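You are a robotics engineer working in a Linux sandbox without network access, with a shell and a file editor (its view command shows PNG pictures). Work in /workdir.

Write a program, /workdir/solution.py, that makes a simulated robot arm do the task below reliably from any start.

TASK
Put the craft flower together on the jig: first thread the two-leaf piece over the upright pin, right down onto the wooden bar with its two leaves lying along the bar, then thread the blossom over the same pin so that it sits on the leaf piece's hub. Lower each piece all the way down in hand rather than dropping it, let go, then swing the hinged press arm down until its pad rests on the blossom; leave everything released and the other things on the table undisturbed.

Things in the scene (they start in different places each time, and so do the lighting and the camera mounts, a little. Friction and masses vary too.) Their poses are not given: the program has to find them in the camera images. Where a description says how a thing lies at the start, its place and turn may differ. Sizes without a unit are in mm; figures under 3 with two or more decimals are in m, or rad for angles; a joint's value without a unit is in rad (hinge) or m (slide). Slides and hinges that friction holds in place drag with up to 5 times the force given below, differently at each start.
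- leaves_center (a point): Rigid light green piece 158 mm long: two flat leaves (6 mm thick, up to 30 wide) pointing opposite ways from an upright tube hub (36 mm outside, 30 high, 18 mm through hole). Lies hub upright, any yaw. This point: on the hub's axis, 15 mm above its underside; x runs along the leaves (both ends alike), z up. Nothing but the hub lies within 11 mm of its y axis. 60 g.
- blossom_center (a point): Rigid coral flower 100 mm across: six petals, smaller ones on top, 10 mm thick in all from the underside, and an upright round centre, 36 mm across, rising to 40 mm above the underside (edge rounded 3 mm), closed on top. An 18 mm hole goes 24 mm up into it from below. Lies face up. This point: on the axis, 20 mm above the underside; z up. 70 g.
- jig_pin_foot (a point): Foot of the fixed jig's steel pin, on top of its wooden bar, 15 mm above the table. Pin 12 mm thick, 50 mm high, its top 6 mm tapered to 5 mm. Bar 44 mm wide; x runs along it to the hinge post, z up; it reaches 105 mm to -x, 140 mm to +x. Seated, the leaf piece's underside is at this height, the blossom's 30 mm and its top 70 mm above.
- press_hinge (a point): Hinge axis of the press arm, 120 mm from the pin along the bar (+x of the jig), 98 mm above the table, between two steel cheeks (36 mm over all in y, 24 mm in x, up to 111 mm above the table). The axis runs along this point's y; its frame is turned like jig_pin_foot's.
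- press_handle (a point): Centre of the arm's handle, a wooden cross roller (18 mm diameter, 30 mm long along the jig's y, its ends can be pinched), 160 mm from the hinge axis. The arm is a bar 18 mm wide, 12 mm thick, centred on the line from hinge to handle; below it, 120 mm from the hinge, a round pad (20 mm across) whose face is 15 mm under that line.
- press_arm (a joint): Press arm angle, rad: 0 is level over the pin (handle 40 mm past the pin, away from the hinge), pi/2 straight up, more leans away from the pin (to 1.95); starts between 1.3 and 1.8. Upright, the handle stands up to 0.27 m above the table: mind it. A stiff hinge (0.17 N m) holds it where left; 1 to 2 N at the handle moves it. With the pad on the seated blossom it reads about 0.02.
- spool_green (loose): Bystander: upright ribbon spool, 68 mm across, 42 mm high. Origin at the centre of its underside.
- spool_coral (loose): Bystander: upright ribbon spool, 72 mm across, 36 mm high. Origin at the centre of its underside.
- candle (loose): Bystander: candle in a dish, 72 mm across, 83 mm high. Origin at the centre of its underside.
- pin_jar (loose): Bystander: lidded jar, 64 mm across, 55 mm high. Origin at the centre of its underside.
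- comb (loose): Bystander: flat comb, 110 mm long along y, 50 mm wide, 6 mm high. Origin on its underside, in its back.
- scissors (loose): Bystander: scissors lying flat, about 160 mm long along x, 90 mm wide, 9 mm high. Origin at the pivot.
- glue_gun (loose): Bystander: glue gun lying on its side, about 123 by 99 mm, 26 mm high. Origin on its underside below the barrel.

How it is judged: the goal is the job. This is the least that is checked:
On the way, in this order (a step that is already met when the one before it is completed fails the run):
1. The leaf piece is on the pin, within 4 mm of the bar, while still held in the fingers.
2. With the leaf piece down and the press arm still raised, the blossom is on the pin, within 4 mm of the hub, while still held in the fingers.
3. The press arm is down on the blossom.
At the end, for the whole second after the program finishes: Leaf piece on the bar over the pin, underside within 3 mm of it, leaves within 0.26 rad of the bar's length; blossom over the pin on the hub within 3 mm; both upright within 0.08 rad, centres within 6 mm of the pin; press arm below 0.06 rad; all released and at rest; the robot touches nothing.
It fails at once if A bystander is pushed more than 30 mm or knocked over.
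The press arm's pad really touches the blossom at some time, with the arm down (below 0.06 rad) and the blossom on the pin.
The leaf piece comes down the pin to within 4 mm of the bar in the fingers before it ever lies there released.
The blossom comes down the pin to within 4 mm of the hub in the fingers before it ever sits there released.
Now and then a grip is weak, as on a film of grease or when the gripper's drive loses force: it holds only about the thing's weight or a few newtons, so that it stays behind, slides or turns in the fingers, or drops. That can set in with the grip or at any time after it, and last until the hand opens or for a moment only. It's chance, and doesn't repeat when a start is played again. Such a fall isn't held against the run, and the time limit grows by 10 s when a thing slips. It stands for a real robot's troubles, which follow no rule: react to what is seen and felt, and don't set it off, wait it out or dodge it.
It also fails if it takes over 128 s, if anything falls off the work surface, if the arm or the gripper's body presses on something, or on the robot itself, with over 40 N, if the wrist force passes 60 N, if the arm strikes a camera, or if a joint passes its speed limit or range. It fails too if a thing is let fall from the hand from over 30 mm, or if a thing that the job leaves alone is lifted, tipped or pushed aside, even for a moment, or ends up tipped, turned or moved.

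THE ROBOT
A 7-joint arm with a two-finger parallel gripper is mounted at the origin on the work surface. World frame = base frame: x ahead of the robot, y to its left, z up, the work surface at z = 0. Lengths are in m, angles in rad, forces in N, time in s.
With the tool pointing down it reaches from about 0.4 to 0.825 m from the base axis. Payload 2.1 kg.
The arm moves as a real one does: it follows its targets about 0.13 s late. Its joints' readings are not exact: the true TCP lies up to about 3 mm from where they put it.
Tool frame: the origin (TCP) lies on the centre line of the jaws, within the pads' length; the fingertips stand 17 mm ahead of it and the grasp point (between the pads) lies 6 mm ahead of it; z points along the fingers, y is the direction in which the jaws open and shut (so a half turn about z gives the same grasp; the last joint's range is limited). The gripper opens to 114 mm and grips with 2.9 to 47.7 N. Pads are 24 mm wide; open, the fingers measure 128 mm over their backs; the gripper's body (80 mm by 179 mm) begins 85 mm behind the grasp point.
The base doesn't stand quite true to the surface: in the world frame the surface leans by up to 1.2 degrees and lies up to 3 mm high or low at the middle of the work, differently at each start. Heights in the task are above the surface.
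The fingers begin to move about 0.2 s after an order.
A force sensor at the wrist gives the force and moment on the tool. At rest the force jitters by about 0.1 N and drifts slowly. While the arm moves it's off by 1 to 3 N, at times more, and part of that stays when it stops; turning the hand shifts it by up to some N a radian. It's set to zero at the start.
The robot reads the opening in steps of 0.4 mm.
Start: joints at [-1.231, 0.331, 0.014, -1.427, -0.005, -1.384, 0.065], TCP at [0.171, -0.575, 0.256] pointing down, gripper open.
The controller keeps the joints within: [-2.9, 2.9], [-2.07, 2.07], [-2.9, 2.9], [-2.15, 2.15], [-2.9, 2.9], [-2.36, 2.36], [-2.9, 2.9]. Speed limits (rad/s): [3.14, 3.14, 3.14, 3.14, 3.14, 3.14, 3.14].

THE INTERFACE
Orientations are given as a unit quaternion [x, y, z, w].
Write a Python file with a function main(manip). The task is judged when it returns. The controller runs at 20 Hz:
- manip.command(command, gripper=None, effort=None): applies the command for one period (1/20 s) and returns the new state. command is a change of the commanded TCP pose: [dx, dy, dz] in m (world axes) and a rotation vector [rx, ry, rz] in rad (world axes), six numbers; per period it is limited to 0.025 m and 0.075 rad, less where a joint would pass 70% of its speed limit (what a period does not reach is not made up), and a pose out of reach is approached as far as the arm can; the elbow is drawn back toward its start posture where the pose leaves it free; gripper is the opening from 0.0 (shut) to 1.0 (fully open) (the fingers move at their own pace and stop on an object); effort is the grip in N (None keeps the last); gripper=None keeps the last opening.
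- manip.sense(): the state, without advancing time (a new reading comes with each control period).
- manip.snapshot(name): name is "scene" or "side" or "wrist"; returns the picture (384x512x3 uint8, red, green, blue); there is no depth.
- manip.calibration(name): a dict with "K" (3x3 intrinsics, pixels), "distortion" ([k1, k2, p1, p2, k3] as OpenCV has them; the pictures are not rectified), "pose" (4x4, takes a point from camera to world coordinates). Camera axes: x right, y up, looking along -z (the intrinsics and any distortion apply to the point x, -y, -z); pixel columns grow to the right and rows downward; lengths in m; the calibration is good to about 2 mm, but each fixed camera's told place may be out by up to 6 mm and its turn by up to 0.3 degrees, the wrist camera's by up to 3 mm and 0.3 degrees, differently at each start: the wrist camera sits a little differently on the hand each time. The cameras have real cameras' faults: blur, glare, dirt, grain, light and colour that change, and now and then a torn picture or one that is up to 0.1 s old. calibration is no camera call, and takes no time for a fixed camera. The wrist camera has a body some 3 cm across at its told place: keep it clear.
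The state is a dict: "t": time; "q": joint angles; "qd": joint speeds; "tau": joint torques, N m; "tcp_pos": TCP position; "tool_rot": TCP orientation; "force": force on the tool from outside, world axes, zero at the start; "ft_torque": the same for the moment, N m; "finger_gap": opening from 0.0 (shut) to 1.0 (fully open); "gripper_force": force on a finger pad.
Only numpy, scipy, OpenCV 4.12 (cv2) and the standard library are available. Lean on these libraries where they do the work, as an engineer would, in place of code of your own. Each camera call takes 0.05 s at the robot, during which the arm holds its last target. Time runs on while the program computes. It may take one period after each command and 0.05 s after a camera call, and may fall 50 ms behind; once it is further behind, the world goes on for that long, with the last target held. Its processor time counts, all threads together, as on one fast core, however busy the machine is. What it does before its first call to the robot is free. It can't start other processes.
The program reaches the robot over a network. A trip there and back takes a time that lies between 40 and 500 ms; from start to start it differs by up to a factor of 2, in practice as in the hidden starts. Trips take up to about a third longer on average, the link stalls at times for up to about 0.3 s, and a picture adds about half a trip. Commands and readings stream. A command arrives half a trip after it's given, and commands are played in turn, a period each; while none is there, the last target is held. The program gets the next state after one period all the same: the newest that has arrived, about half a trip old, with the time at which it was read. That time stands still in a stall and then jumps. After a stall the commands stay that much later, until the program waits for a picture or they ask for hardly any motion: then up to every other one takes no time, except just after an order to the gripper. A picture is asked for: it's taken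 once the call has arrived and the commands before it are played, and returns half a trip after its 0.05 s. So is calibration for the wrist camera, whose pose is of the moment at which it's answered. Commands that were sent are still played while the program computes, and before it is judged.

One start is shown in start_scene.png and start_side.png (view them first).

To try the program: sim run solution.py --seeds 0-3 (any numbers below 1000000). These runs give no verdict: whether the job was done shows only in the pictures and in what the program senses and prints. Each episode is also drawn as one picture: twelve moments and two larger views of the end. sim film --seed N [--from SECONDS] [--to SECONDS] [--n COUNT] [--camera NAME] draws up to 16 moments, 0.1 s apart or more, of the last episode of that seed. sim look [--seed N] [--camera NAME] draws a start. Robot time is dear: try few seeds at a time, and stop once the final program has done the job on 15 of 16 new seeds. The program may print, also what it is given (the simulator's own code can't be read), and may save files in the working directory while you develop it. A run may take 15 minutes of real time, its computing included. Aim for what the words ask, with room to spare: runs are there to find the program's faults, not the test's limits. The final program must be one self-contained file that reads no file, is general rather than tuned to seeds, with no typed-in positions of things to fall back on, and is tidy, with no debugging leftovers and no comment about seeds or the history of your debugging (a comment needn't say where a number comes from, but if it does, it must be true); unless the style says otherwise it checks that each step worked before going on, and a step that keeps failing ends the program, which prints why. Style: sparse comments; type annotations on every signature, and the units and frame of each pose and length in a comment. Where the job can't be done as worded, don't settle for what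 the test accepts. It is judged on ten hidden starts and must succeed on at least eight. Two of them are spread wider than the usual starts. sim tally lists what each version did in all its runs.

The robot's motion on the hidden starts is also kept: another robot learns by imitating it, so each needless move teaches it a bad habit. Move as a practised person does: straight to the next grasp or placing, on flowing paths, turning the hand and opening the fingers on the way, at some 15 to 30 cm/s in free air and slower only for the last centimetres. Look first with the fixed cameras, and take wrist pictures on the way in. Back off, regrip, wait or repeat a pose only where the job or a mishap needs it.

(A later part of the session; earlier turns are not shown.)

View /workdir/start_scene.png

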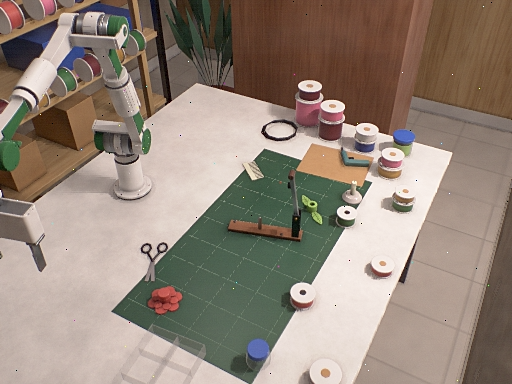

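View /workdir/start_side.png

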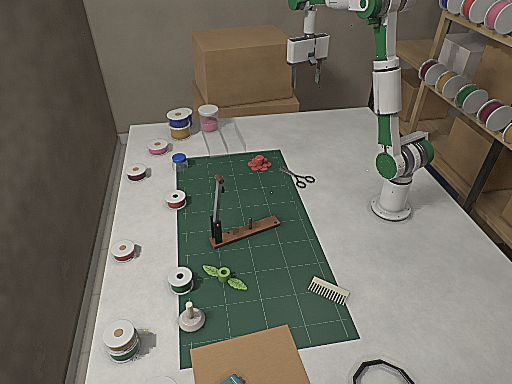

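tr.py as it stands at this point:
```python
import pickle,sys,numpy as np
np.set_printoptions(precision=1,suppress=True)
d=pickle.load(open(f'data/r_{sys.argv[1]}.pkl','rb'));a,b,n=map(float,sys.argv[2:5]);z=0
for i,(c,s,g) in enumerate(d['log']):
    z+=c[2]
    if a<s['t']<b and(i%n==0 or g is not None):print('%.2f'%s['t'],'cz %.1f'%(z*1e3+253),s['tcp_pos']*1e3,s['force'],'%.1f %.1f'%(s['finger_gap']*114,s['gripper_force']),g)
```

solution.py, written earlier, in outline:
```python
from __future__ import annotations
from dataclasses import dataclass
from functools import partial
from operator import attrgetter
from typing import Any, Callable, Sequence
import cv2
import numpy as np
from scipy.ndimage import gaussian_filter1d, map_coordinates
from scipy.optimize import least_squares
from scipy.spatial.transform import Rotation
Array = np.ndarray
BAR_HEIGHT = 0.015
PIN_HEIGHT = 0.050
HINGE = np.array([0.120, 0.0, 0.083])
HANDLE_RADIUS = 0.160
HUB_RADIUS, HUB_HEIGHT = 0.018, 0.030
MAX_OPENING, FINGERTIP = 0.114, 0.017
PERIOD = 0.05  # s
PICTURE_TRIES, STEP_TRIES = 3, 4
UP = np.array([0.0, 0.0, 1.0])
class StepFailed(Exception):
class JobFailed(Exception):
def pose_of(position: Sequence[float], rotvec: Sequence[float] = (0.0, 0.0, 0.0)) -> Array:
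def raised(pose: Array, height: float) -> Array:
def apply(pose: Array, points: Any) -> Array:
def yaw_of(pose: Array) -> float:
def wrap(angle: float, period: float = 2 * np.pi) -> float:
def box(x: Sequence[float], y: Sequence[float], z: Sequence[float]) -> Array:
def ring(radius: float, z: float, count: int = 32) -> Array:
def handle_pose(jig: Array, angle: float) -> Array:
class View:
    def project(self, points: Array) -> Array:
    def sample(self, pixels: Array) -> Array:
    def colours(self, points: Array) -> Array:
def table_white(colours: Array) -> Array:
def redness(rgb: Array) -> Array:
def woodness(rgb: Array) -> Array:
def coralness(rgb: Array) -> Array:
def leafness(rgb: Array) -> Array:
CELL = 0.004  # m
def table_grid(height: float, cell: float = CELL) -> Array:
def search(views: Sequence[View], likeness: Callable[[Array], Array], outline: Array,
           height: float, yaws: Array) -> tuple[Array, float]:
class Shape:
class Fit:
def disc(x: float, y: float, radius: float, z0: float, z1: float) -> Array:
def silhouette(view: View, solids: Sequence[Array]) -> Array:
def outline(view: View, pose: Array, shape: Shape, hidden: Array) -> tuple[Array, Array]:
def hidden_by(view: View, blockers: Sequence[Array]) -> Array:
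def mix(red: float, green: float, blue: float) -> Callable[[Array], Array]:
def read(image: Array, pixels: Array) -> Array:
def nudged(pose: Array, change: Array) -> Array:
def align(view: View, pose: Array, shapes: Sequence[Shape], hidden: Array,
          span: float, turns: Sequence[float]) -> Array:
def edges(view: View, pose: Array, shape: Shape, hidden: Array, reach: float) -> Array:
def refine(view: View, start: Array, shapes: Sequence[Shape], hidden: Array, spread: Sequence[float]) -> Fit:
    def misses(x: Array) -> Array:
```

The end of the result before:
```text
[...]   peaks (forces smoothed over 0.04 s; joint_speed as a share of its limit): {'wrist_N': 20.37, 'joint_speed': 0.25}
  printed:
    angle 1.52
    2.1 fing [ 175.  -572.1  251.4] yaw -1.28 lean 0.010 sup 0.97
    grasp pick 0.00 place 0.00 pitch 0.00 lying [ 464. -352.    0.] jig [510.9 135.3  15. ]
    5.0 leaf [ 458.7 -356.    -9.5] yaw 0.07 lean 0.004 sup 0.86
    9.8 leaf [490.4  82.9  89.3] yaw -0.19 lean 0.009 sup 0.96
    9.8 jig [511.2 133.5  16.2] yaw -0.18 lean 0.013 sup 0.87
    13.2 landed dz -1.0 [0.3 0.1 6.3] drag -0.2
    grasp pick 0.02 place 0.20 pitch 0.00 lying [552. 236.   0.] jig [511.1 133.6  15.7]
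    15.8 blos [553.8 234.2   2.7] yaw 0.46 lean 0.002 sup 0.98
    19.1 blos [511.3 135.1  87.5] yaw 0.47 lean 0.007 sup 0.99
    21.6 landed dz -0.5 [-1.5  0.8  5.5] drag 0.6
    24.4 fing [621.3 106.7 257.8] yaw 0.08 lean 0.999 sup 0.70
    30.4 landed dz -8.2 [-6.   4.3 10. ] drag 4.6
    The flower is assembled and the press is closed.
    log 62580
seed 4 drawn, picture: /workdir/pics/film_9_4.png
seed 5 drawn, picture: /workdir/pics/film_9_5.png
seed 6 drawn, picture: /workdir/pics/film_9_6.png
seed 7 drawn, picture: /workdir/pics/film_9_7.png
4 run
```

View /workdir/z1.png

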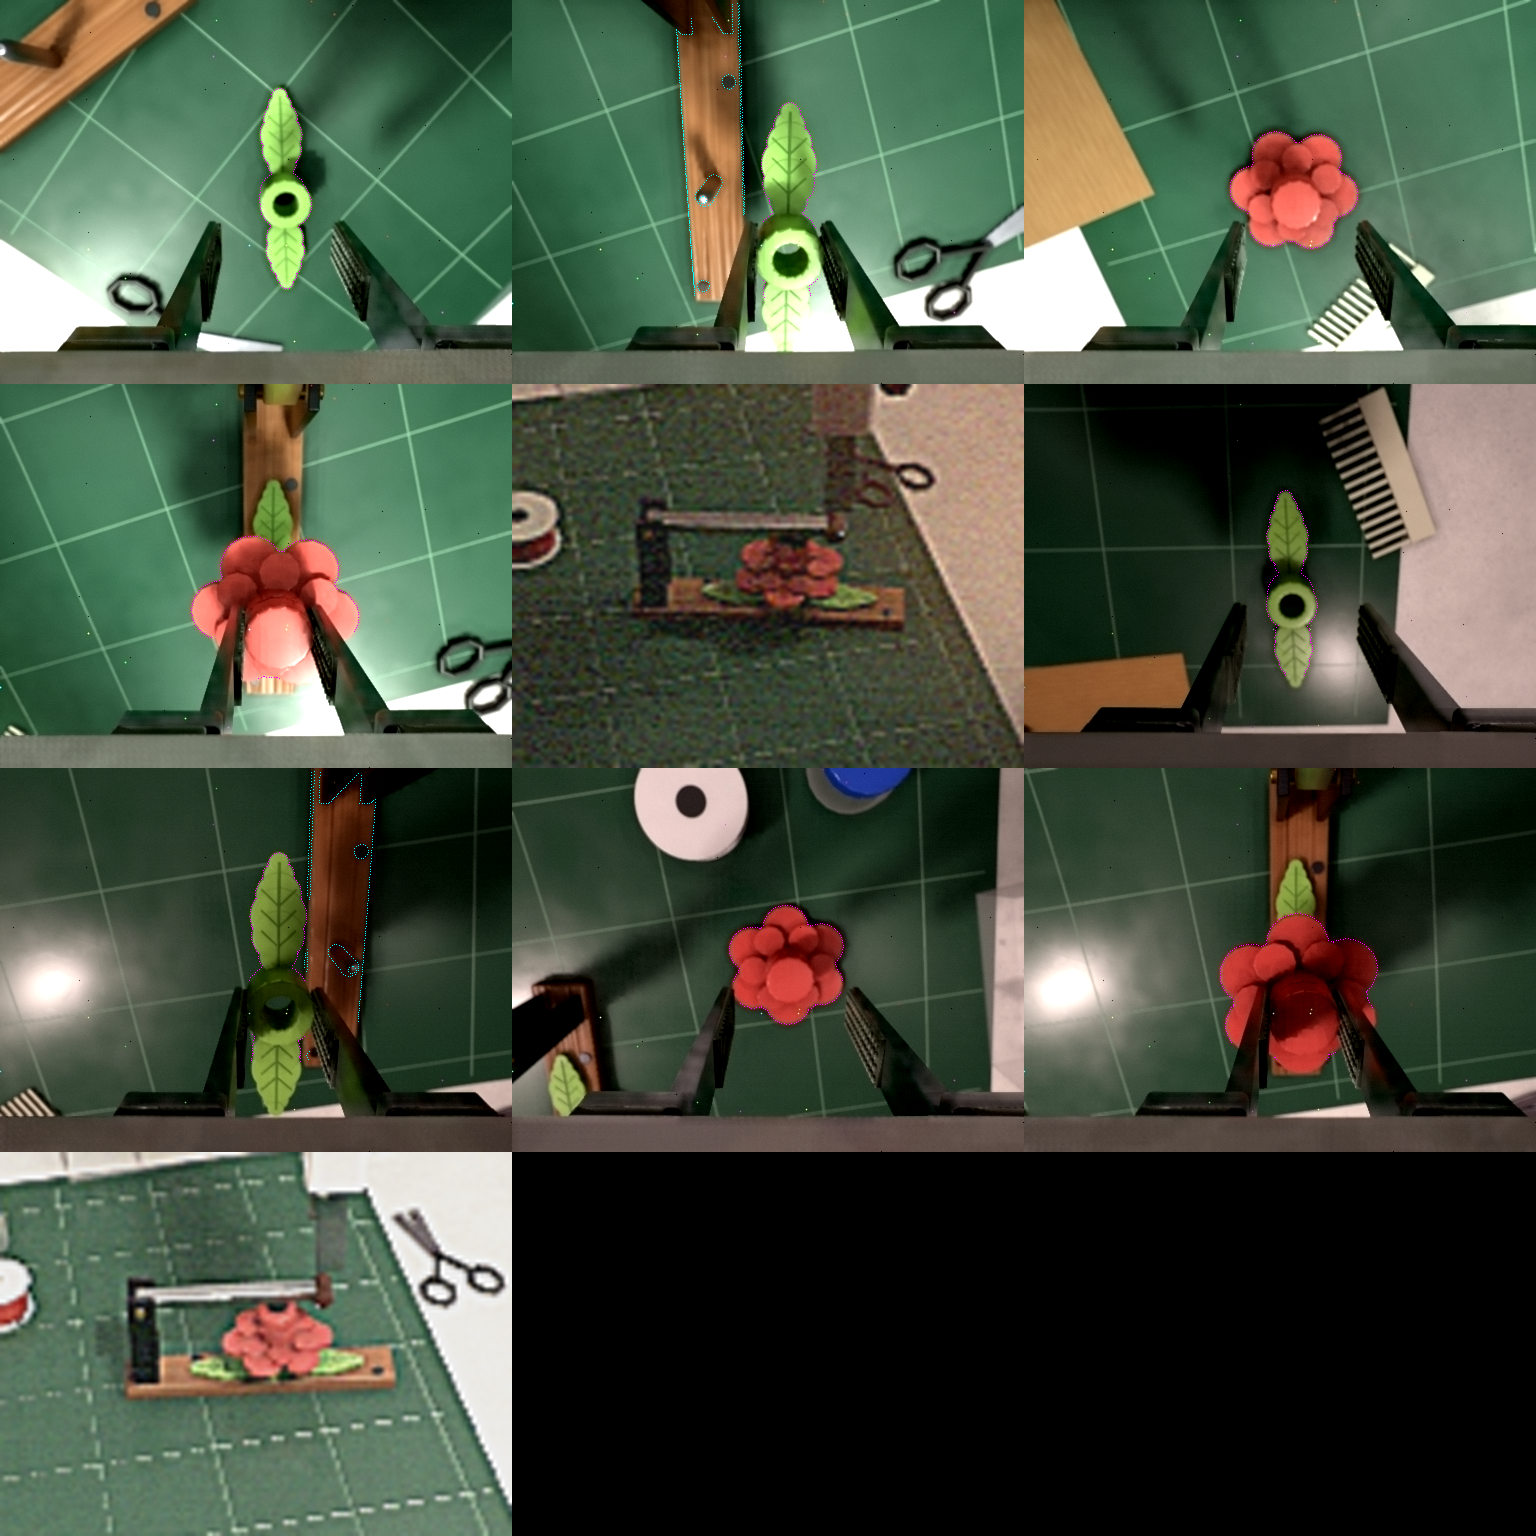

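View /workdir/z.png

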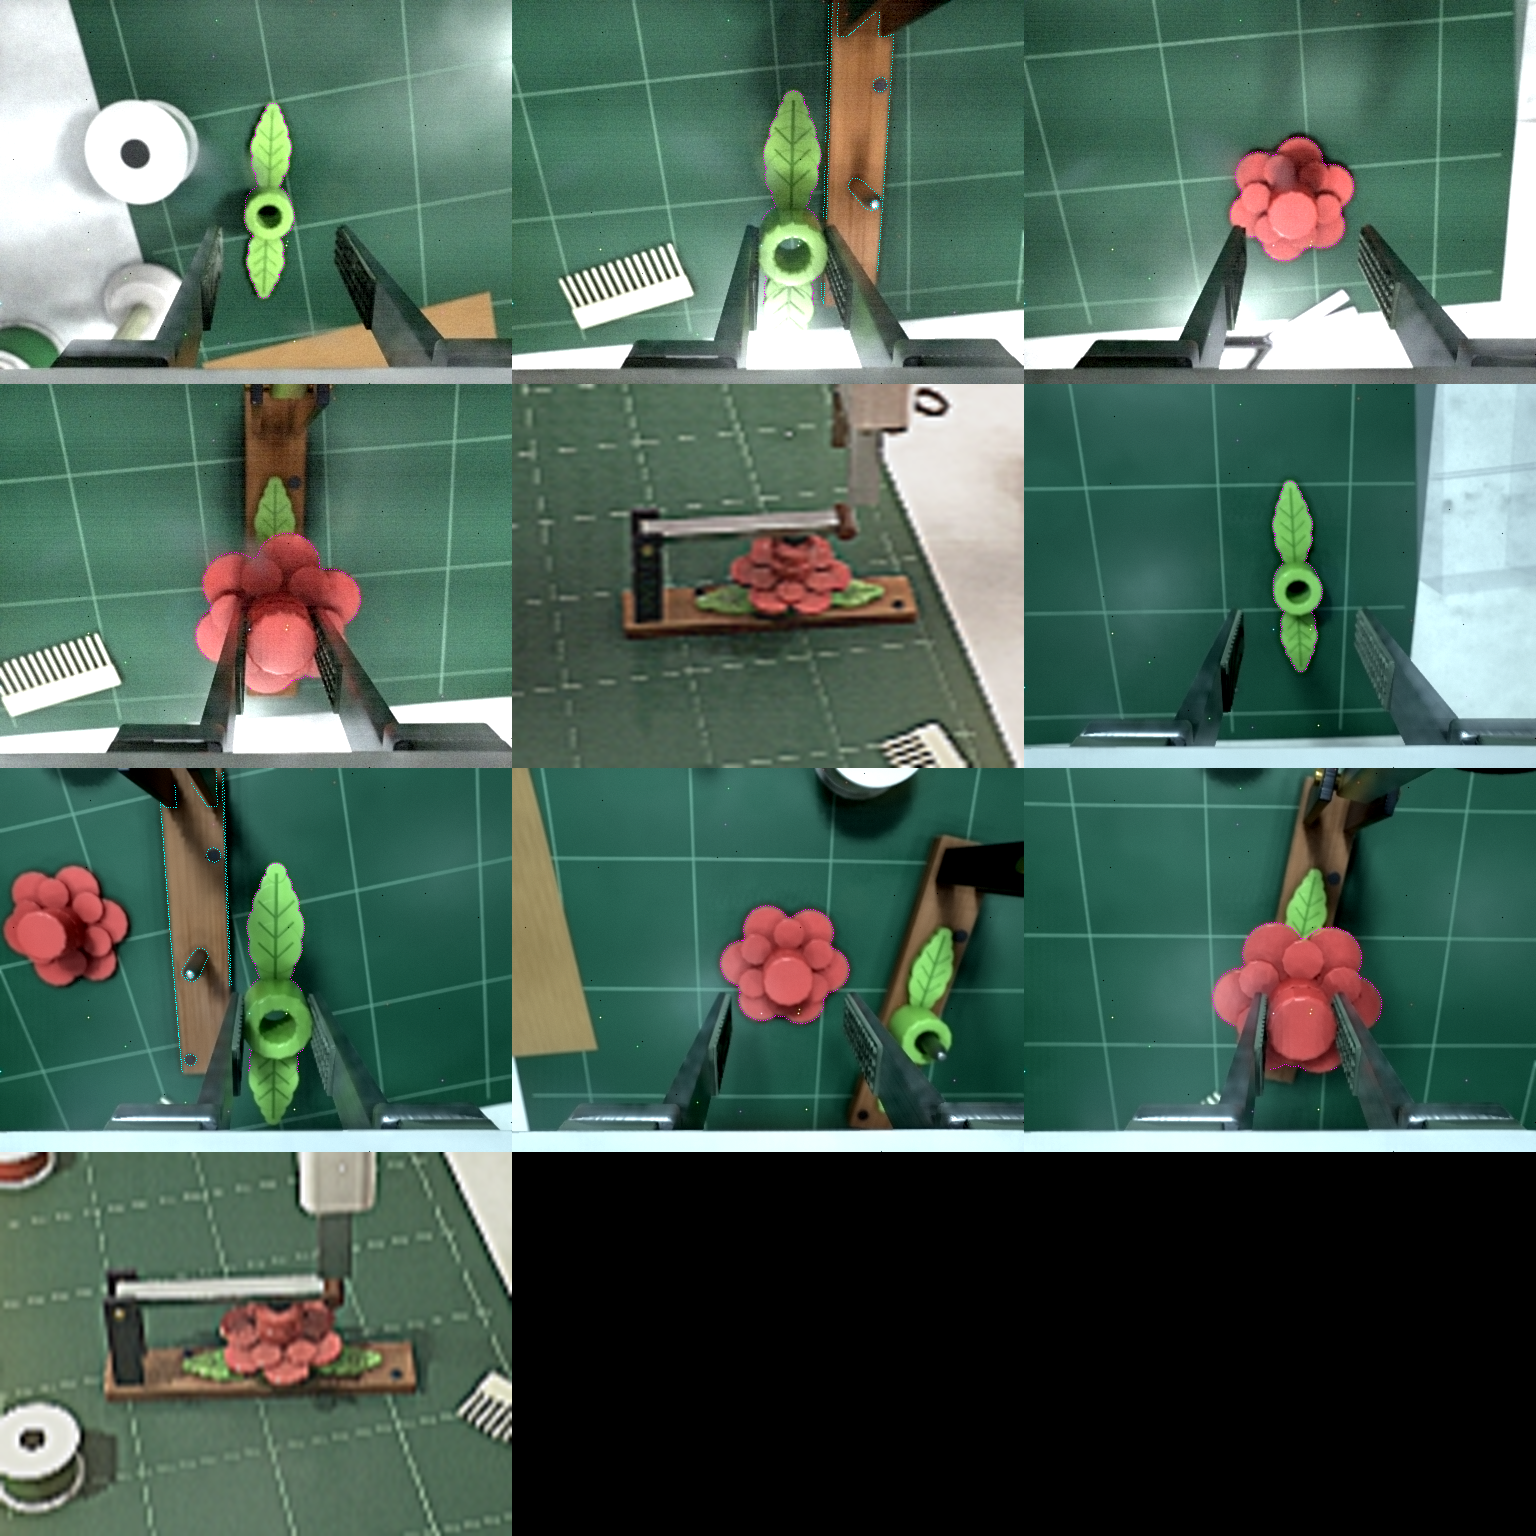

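```bash
cd /workdir; python3 tr.py 92514 29.3 35 6; python3 tr.py 21166 25.3 32 6;  python3 tr.py 62580 26 32 6
cat > t6.py <<'E'
from solution import *
import pickle,glob
np.set_printoptions(precision=1,suppress=True,linewidth=200)
J=JIG_SHAPES;top=lambda *w:Shape([BAR_TOP],mix(*w),blockers=[PIN,POST])
I=[]
for f in sorted(glob.glob('data/r_*')):
    d=pickle.load(open(f,'rb'));c=d['wrist_c'];F=d['fits'];k=[x[0] for x in F].index('jig');n,i,cp,st,p,sup,h=F[k];h=np.unpackbits(h).reshape(384,512)
    _,im,s,li=d['snaps'][i];off=s['tcp_pos'][2]-F[k-1][4][2,3]
    z=[x[1]['tcp_pos'][2] for x in d['log'][li:] if x[2]][0]-off
    g=np.float32(cv2.medianBlur(im,3));v=View(g/(3*g.mean()),c['K'],c['distortion'],cp);print(f[7:12],'off %.1f felt %.1f'%(off*1e3,z*1e3),end=' ')
    for S,sz in((J,.003),(J[1:],.003),([top(1,-.5,0)]+J[2:],.003),([top(1,-.5,0)]+J[2:],.006)):
        r=refine(v,st,S,h,[.005,.005,sz,.01,.01,.03]);print('|',(apply(r.pose,[0,0,.05])-apply(p,[0,0,.05]))[:2]*1e3,'%.1f %.2f'%((r.pose[2,3]-z)*1e3,r.support),end='')
    print()
    n,i,cp,st,p,sup,h=[x for x in F[k:] if x[0] in('fing','roll')][0];v.pose=cp;im=cv2.resize(np.uint8((d['snaps'][i][1][...,::-1]/255)**.7*255),None,fx=2,fy=2)
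    for x,y in (v.project(apply(p,outline(v,p,ROLLER_SHAPE,np.zeros((384,512),np.uint8))[0]))*2+.5).round().astype(int):im[y,x]=(255,255,0)
    I.append(im[300:560,430:680])
I+=[I[0]*0]*(-len(I)%6)
cv2.imwrite('z.png',np.vstack([np.hstack(I[i:i+6]) for i in range(0,len(I),6)]))
E
python3 t6.py
```

View /workdir/z.png

```text
29.45 cz 251.2 [ 608.8 -104.2  251.9] [-0.5 -1.1  0.4] 29.7 25.0 None
29.75 cz 248.0 [ 604.8 -103.5  252.6] [ 5.6 -1.6  0.7] 29.7 25.0 None
30.05 cz 231.1 [564.7 -97.6 253.5] [ 7.  -2.7  3.5] 29.7 25.0 None
30.33 cz 201.9 [521.7 -91.  243.9] [ 3.9 -0.4 10. ] 29.7 25.0 None
30.64 cz 162.8 [477.5 -84.  218.5] [-0.6  1.5 13.5] 29.7 24.9 None
30.93 cz 119.4 [444.4 -78.5 182.4] [-5.6  0.5 10.9] 29.3 25.0 None
31.25 cz 101.7 [422.8 -74.6 135.5] [-5.6 -0.8  7.1] 29.3 25.0 None
31.55 cz 97.5 [417.6 -73.4 108.5] [-4.8 -1.3  6.7] 29.3 25.0 None
31.85 cz 95.9 [417.  -73.2 102.1] [-4.2 -0.5  6.7] 29.3 25.0 None
32.15 cz 94.4 [416.8 -73.1 100.2] [-4.5 -0.9  6.4] 29.3 25.0 None
32.45 cz 92.9 [416.7 -73.1  98.6] [-4.6 -0.2  6.5] 29.3 25.0 None
32.73 cz 91.4 [416.7 -73.1  97.2] [-4.6 -0.5  5.9] 29.3 25.0 None
33.05 cz 89.9 [416.6 -73.   95.6] [-4.6 -0.5  6. ] 29.3 25.0 None
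33.34 cz 88.4 [416.6 -73.   94.1] [-4.5 -0.3  6. ] 29.3 25.0 None
33.64 cz 86.9 [416.5 -73.   92.5] [-4.8 -0.5  6.2] 29.3 25.0 None
33.94 cz 85.4 [416.5 -72.9  91. ] [-4.6 -0.7  6.3] 29.3 25.0 None
34.25 cz 84.0 [416.5 -72.9  89.6] [-4.4 -0.3  6.6] 29.3 25.0 None
34.53 cz 83.6 [416.5 -72.9  88.8] [-5.4 -0.2  9.2] 29.3 25.0 None
34.60 cz 83.6 [416.5 -72.9  88.7] [-5.8  0.1 10.5] 29.3 25.0 0.543859649122807
34.82 cz 83.6 [416.5 -72.9  88.6] [-6.9  0.5 14. ] 29.3 25.0 None
25.46 cz 256.5 [580.9 -99.  260.9] [ 0.  -1.3  2.1] 29.7 25.0 None
25.77 cz 243.0 [562.7 -93.6 261.3] [ 5.7 -3.4  3.1] 29.7 25.0 None
26.07 cz 216.7 [519.3 -80.6 253.1] [ 4.7 -1.9  9.6] 29.3 25.0 None
26.37 cz 179.8 [474.9 -67.4 229. ] [-4.1  1.4 13.5] 29.3 25.0 None
26.67 cz 135.9 [439.7 -57.1 190.9] [-6.5  1.2 12.4] 28.9 25.0 None
26.94 cz 109.4 [420.  -51.5 150.4] [-8.1  0.8  9.2] 28.9 25.0 None
27.25 cz 103.7 [412.5 -49.6 116.2] [-6.4  1.   7.3] 28.9 25.0 None
27.57 cz 102.0 [411.7 -49.4 107.8] [-6.8  0.7  6.9] 28.9 25.0 None
27.87 cz 100.5 [411.6 -49.4 105.7] [-6.7  0.5  7. ] 28.9 25.0 None
28.16 cz 99.0 [411.5 -49.4 104.2] [-7.   0.7  6.1] 28.9 25.0 None
28.47 cz 97.5 [411.4 -49.4 102.6] [-6.8  0.8  6.6] 28.9 25.0 None
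28.76 cz 96.0 [411.4 -49.4 101.1] [-6.6  0.9  6.2] 28.9 25.0 None
29.06 cz 94.5 [411.3 -49.4  99.5] [-6.8  0.9  6.3] 28.9 25.0 None
29.36 cz 93.0 [411.3 -49.4  98. ] [-6.9  1.   5.9] 28.9 25.0 None
29.65 cz 91.5 [411.3 -49.4  96.5] [-7.   1.1  5.8] 28.9 25.0 None
29.96 cz 90.0 [411.3 -49.4  95. ] [-6.8  0.8  6.7] 28.9 25.0 None
30.22 cz 89.3 [411.3 -49.5  94.7] [-8.7  1.6 12.6] 28.9 25.0 0.543859649122807
30.27 cz 89.3 [411.3 -49.4  94.7] [-8.9  1.7 13.9] 28.9 25.0 None
30.57 cz 89.7 [411.3 -49.4  94.6] [-10.2   2.1  17.3] 28.9 25.0 None
30.87 cz 129.7 [418.3 -48.9  91.7] [ 0.7 -0.2 -0.1] 59.0 0.0 None
31.18 cz 169.0 [416.2 -50.8 123.4] [ 0.6 -0.2  1.4] 62.0 0.0 None
26.12 cz 252.1 [621.8 107.2 259.4] [-0.4  0.9  0.4] 29.7 25.0 None
26.43 cz 233.9 [615.1 108.5 258.9] [4.8 2.7 3.2] 29.7 25.0 None
26.73 cz 203.5 [573.  116.7 249.2] [3.4 2.3 5.2] 29.7 25.0 None
27.03 cz 163.6 [531.3 125.2 225.9] [-0.6  2.4  6.7] 29.7 25.0 None
27.33 cz 120.8 [497.7 132.2 189.8] [-2.1  2.6  6.7] 29.7 25.0 None
27.63 cz 105.5 [477.1 136.9 147.8] [-1.5  2.9  4.2] 29.3 25.0 None
27.86 cz 101.8 [470.6 138.5 120. ] [-2.8  3.4  4.8] 29.3 25.0 None
28.23 cz 100.2 [469.4 138.9 105.9] [-4.7  4.5  4.5] 29.3 25.0 None
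28.52 cz 98.7 [469.3 139.  103.7] [-4.5  4.2  4.6] 29.3 25.0 None
28.83 cz 97.3 [469.2 139.  102.1] [-4.4  4.6  4.2] 29.3 25.0 None
29.13 cz 95.8 [469.2 139.1 100.6] [-4.3  4.4  4.2] 29.3 25.0 None
29.43 cz 94.3 [469.2 139.1  99.1] [-4.3  4.1  4.5] 29.3 25.0 None
29.74 cz 92.8 [469.2 139.1  97.5] [-4.6  4.   4.2] 29.3 25.0 None
30.03 cz 91.3 [469.2 139.1  96.1] [-4.4  4.3  4.3] 29.3 25.0 None
30.32 cz 89.8 [469.2 139.1  95.1] [-5.7  4.2  7.9] 29.3 25.0 None
30.49 cz 89.3 [469.3 139.1  95. ] [-6.7  4.  11.4] 29.3 25.0 0.543859649122807
30.63 cz 89.3 [469.3 139.1  94.9] [-7.6  4.2 14. ] 29.3 25.0 None
30.92 cz 93.8 [469.3 139.1  94.8] [-9.1  3.7 18.4] 29.3 24.9 None
31.22 cz 151.8 [471.2 135.2  91.2] [-0.9  0.4 -0.1] 54.0 0.0 None
05710 off 28.6 felt 14.7 | [0. 0.] -0.0 0.78| [-0.  -0.2] -0.1 0.79| [-0.3 -0.7] -1.4 0.82| [-0.4 -0.9] -2.0 0.81
21166 off 30.2 felt 15.6 | [-0. -0.] 1.9 0.89| [ 0.  -0.1] 1.3 0.88| [ 0.1 -0. ] 1.0 0.88| [ 0.1 -0. ] 1.1 0.89
62580 off 26.7 felt 15.2 | [0. 0.] 1.1 0.87| [-0.1 -0. ] 0.9 0.84| [-0.4  0. ] 0.5 0.83| [-0.4  0. ] 0.6 0.83
77835 off 28.8 felt 10.1 | [ 0. -0.] 4.3 0.75| [-0.3 -0.2] 2.4 0.84| [-0.4 -0.1] 2.3 0.83| [-0.4 -0.1] 2.1 0.82
92514 off 29.2 felt 9.3 | [ 0. -0.] 6.6 0.67| [-1.1 -0.2] 6.9 0.65| [-1.2 -0.2] 6.6 0.66| [-1.2  0.4] 8.3 0.66
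```

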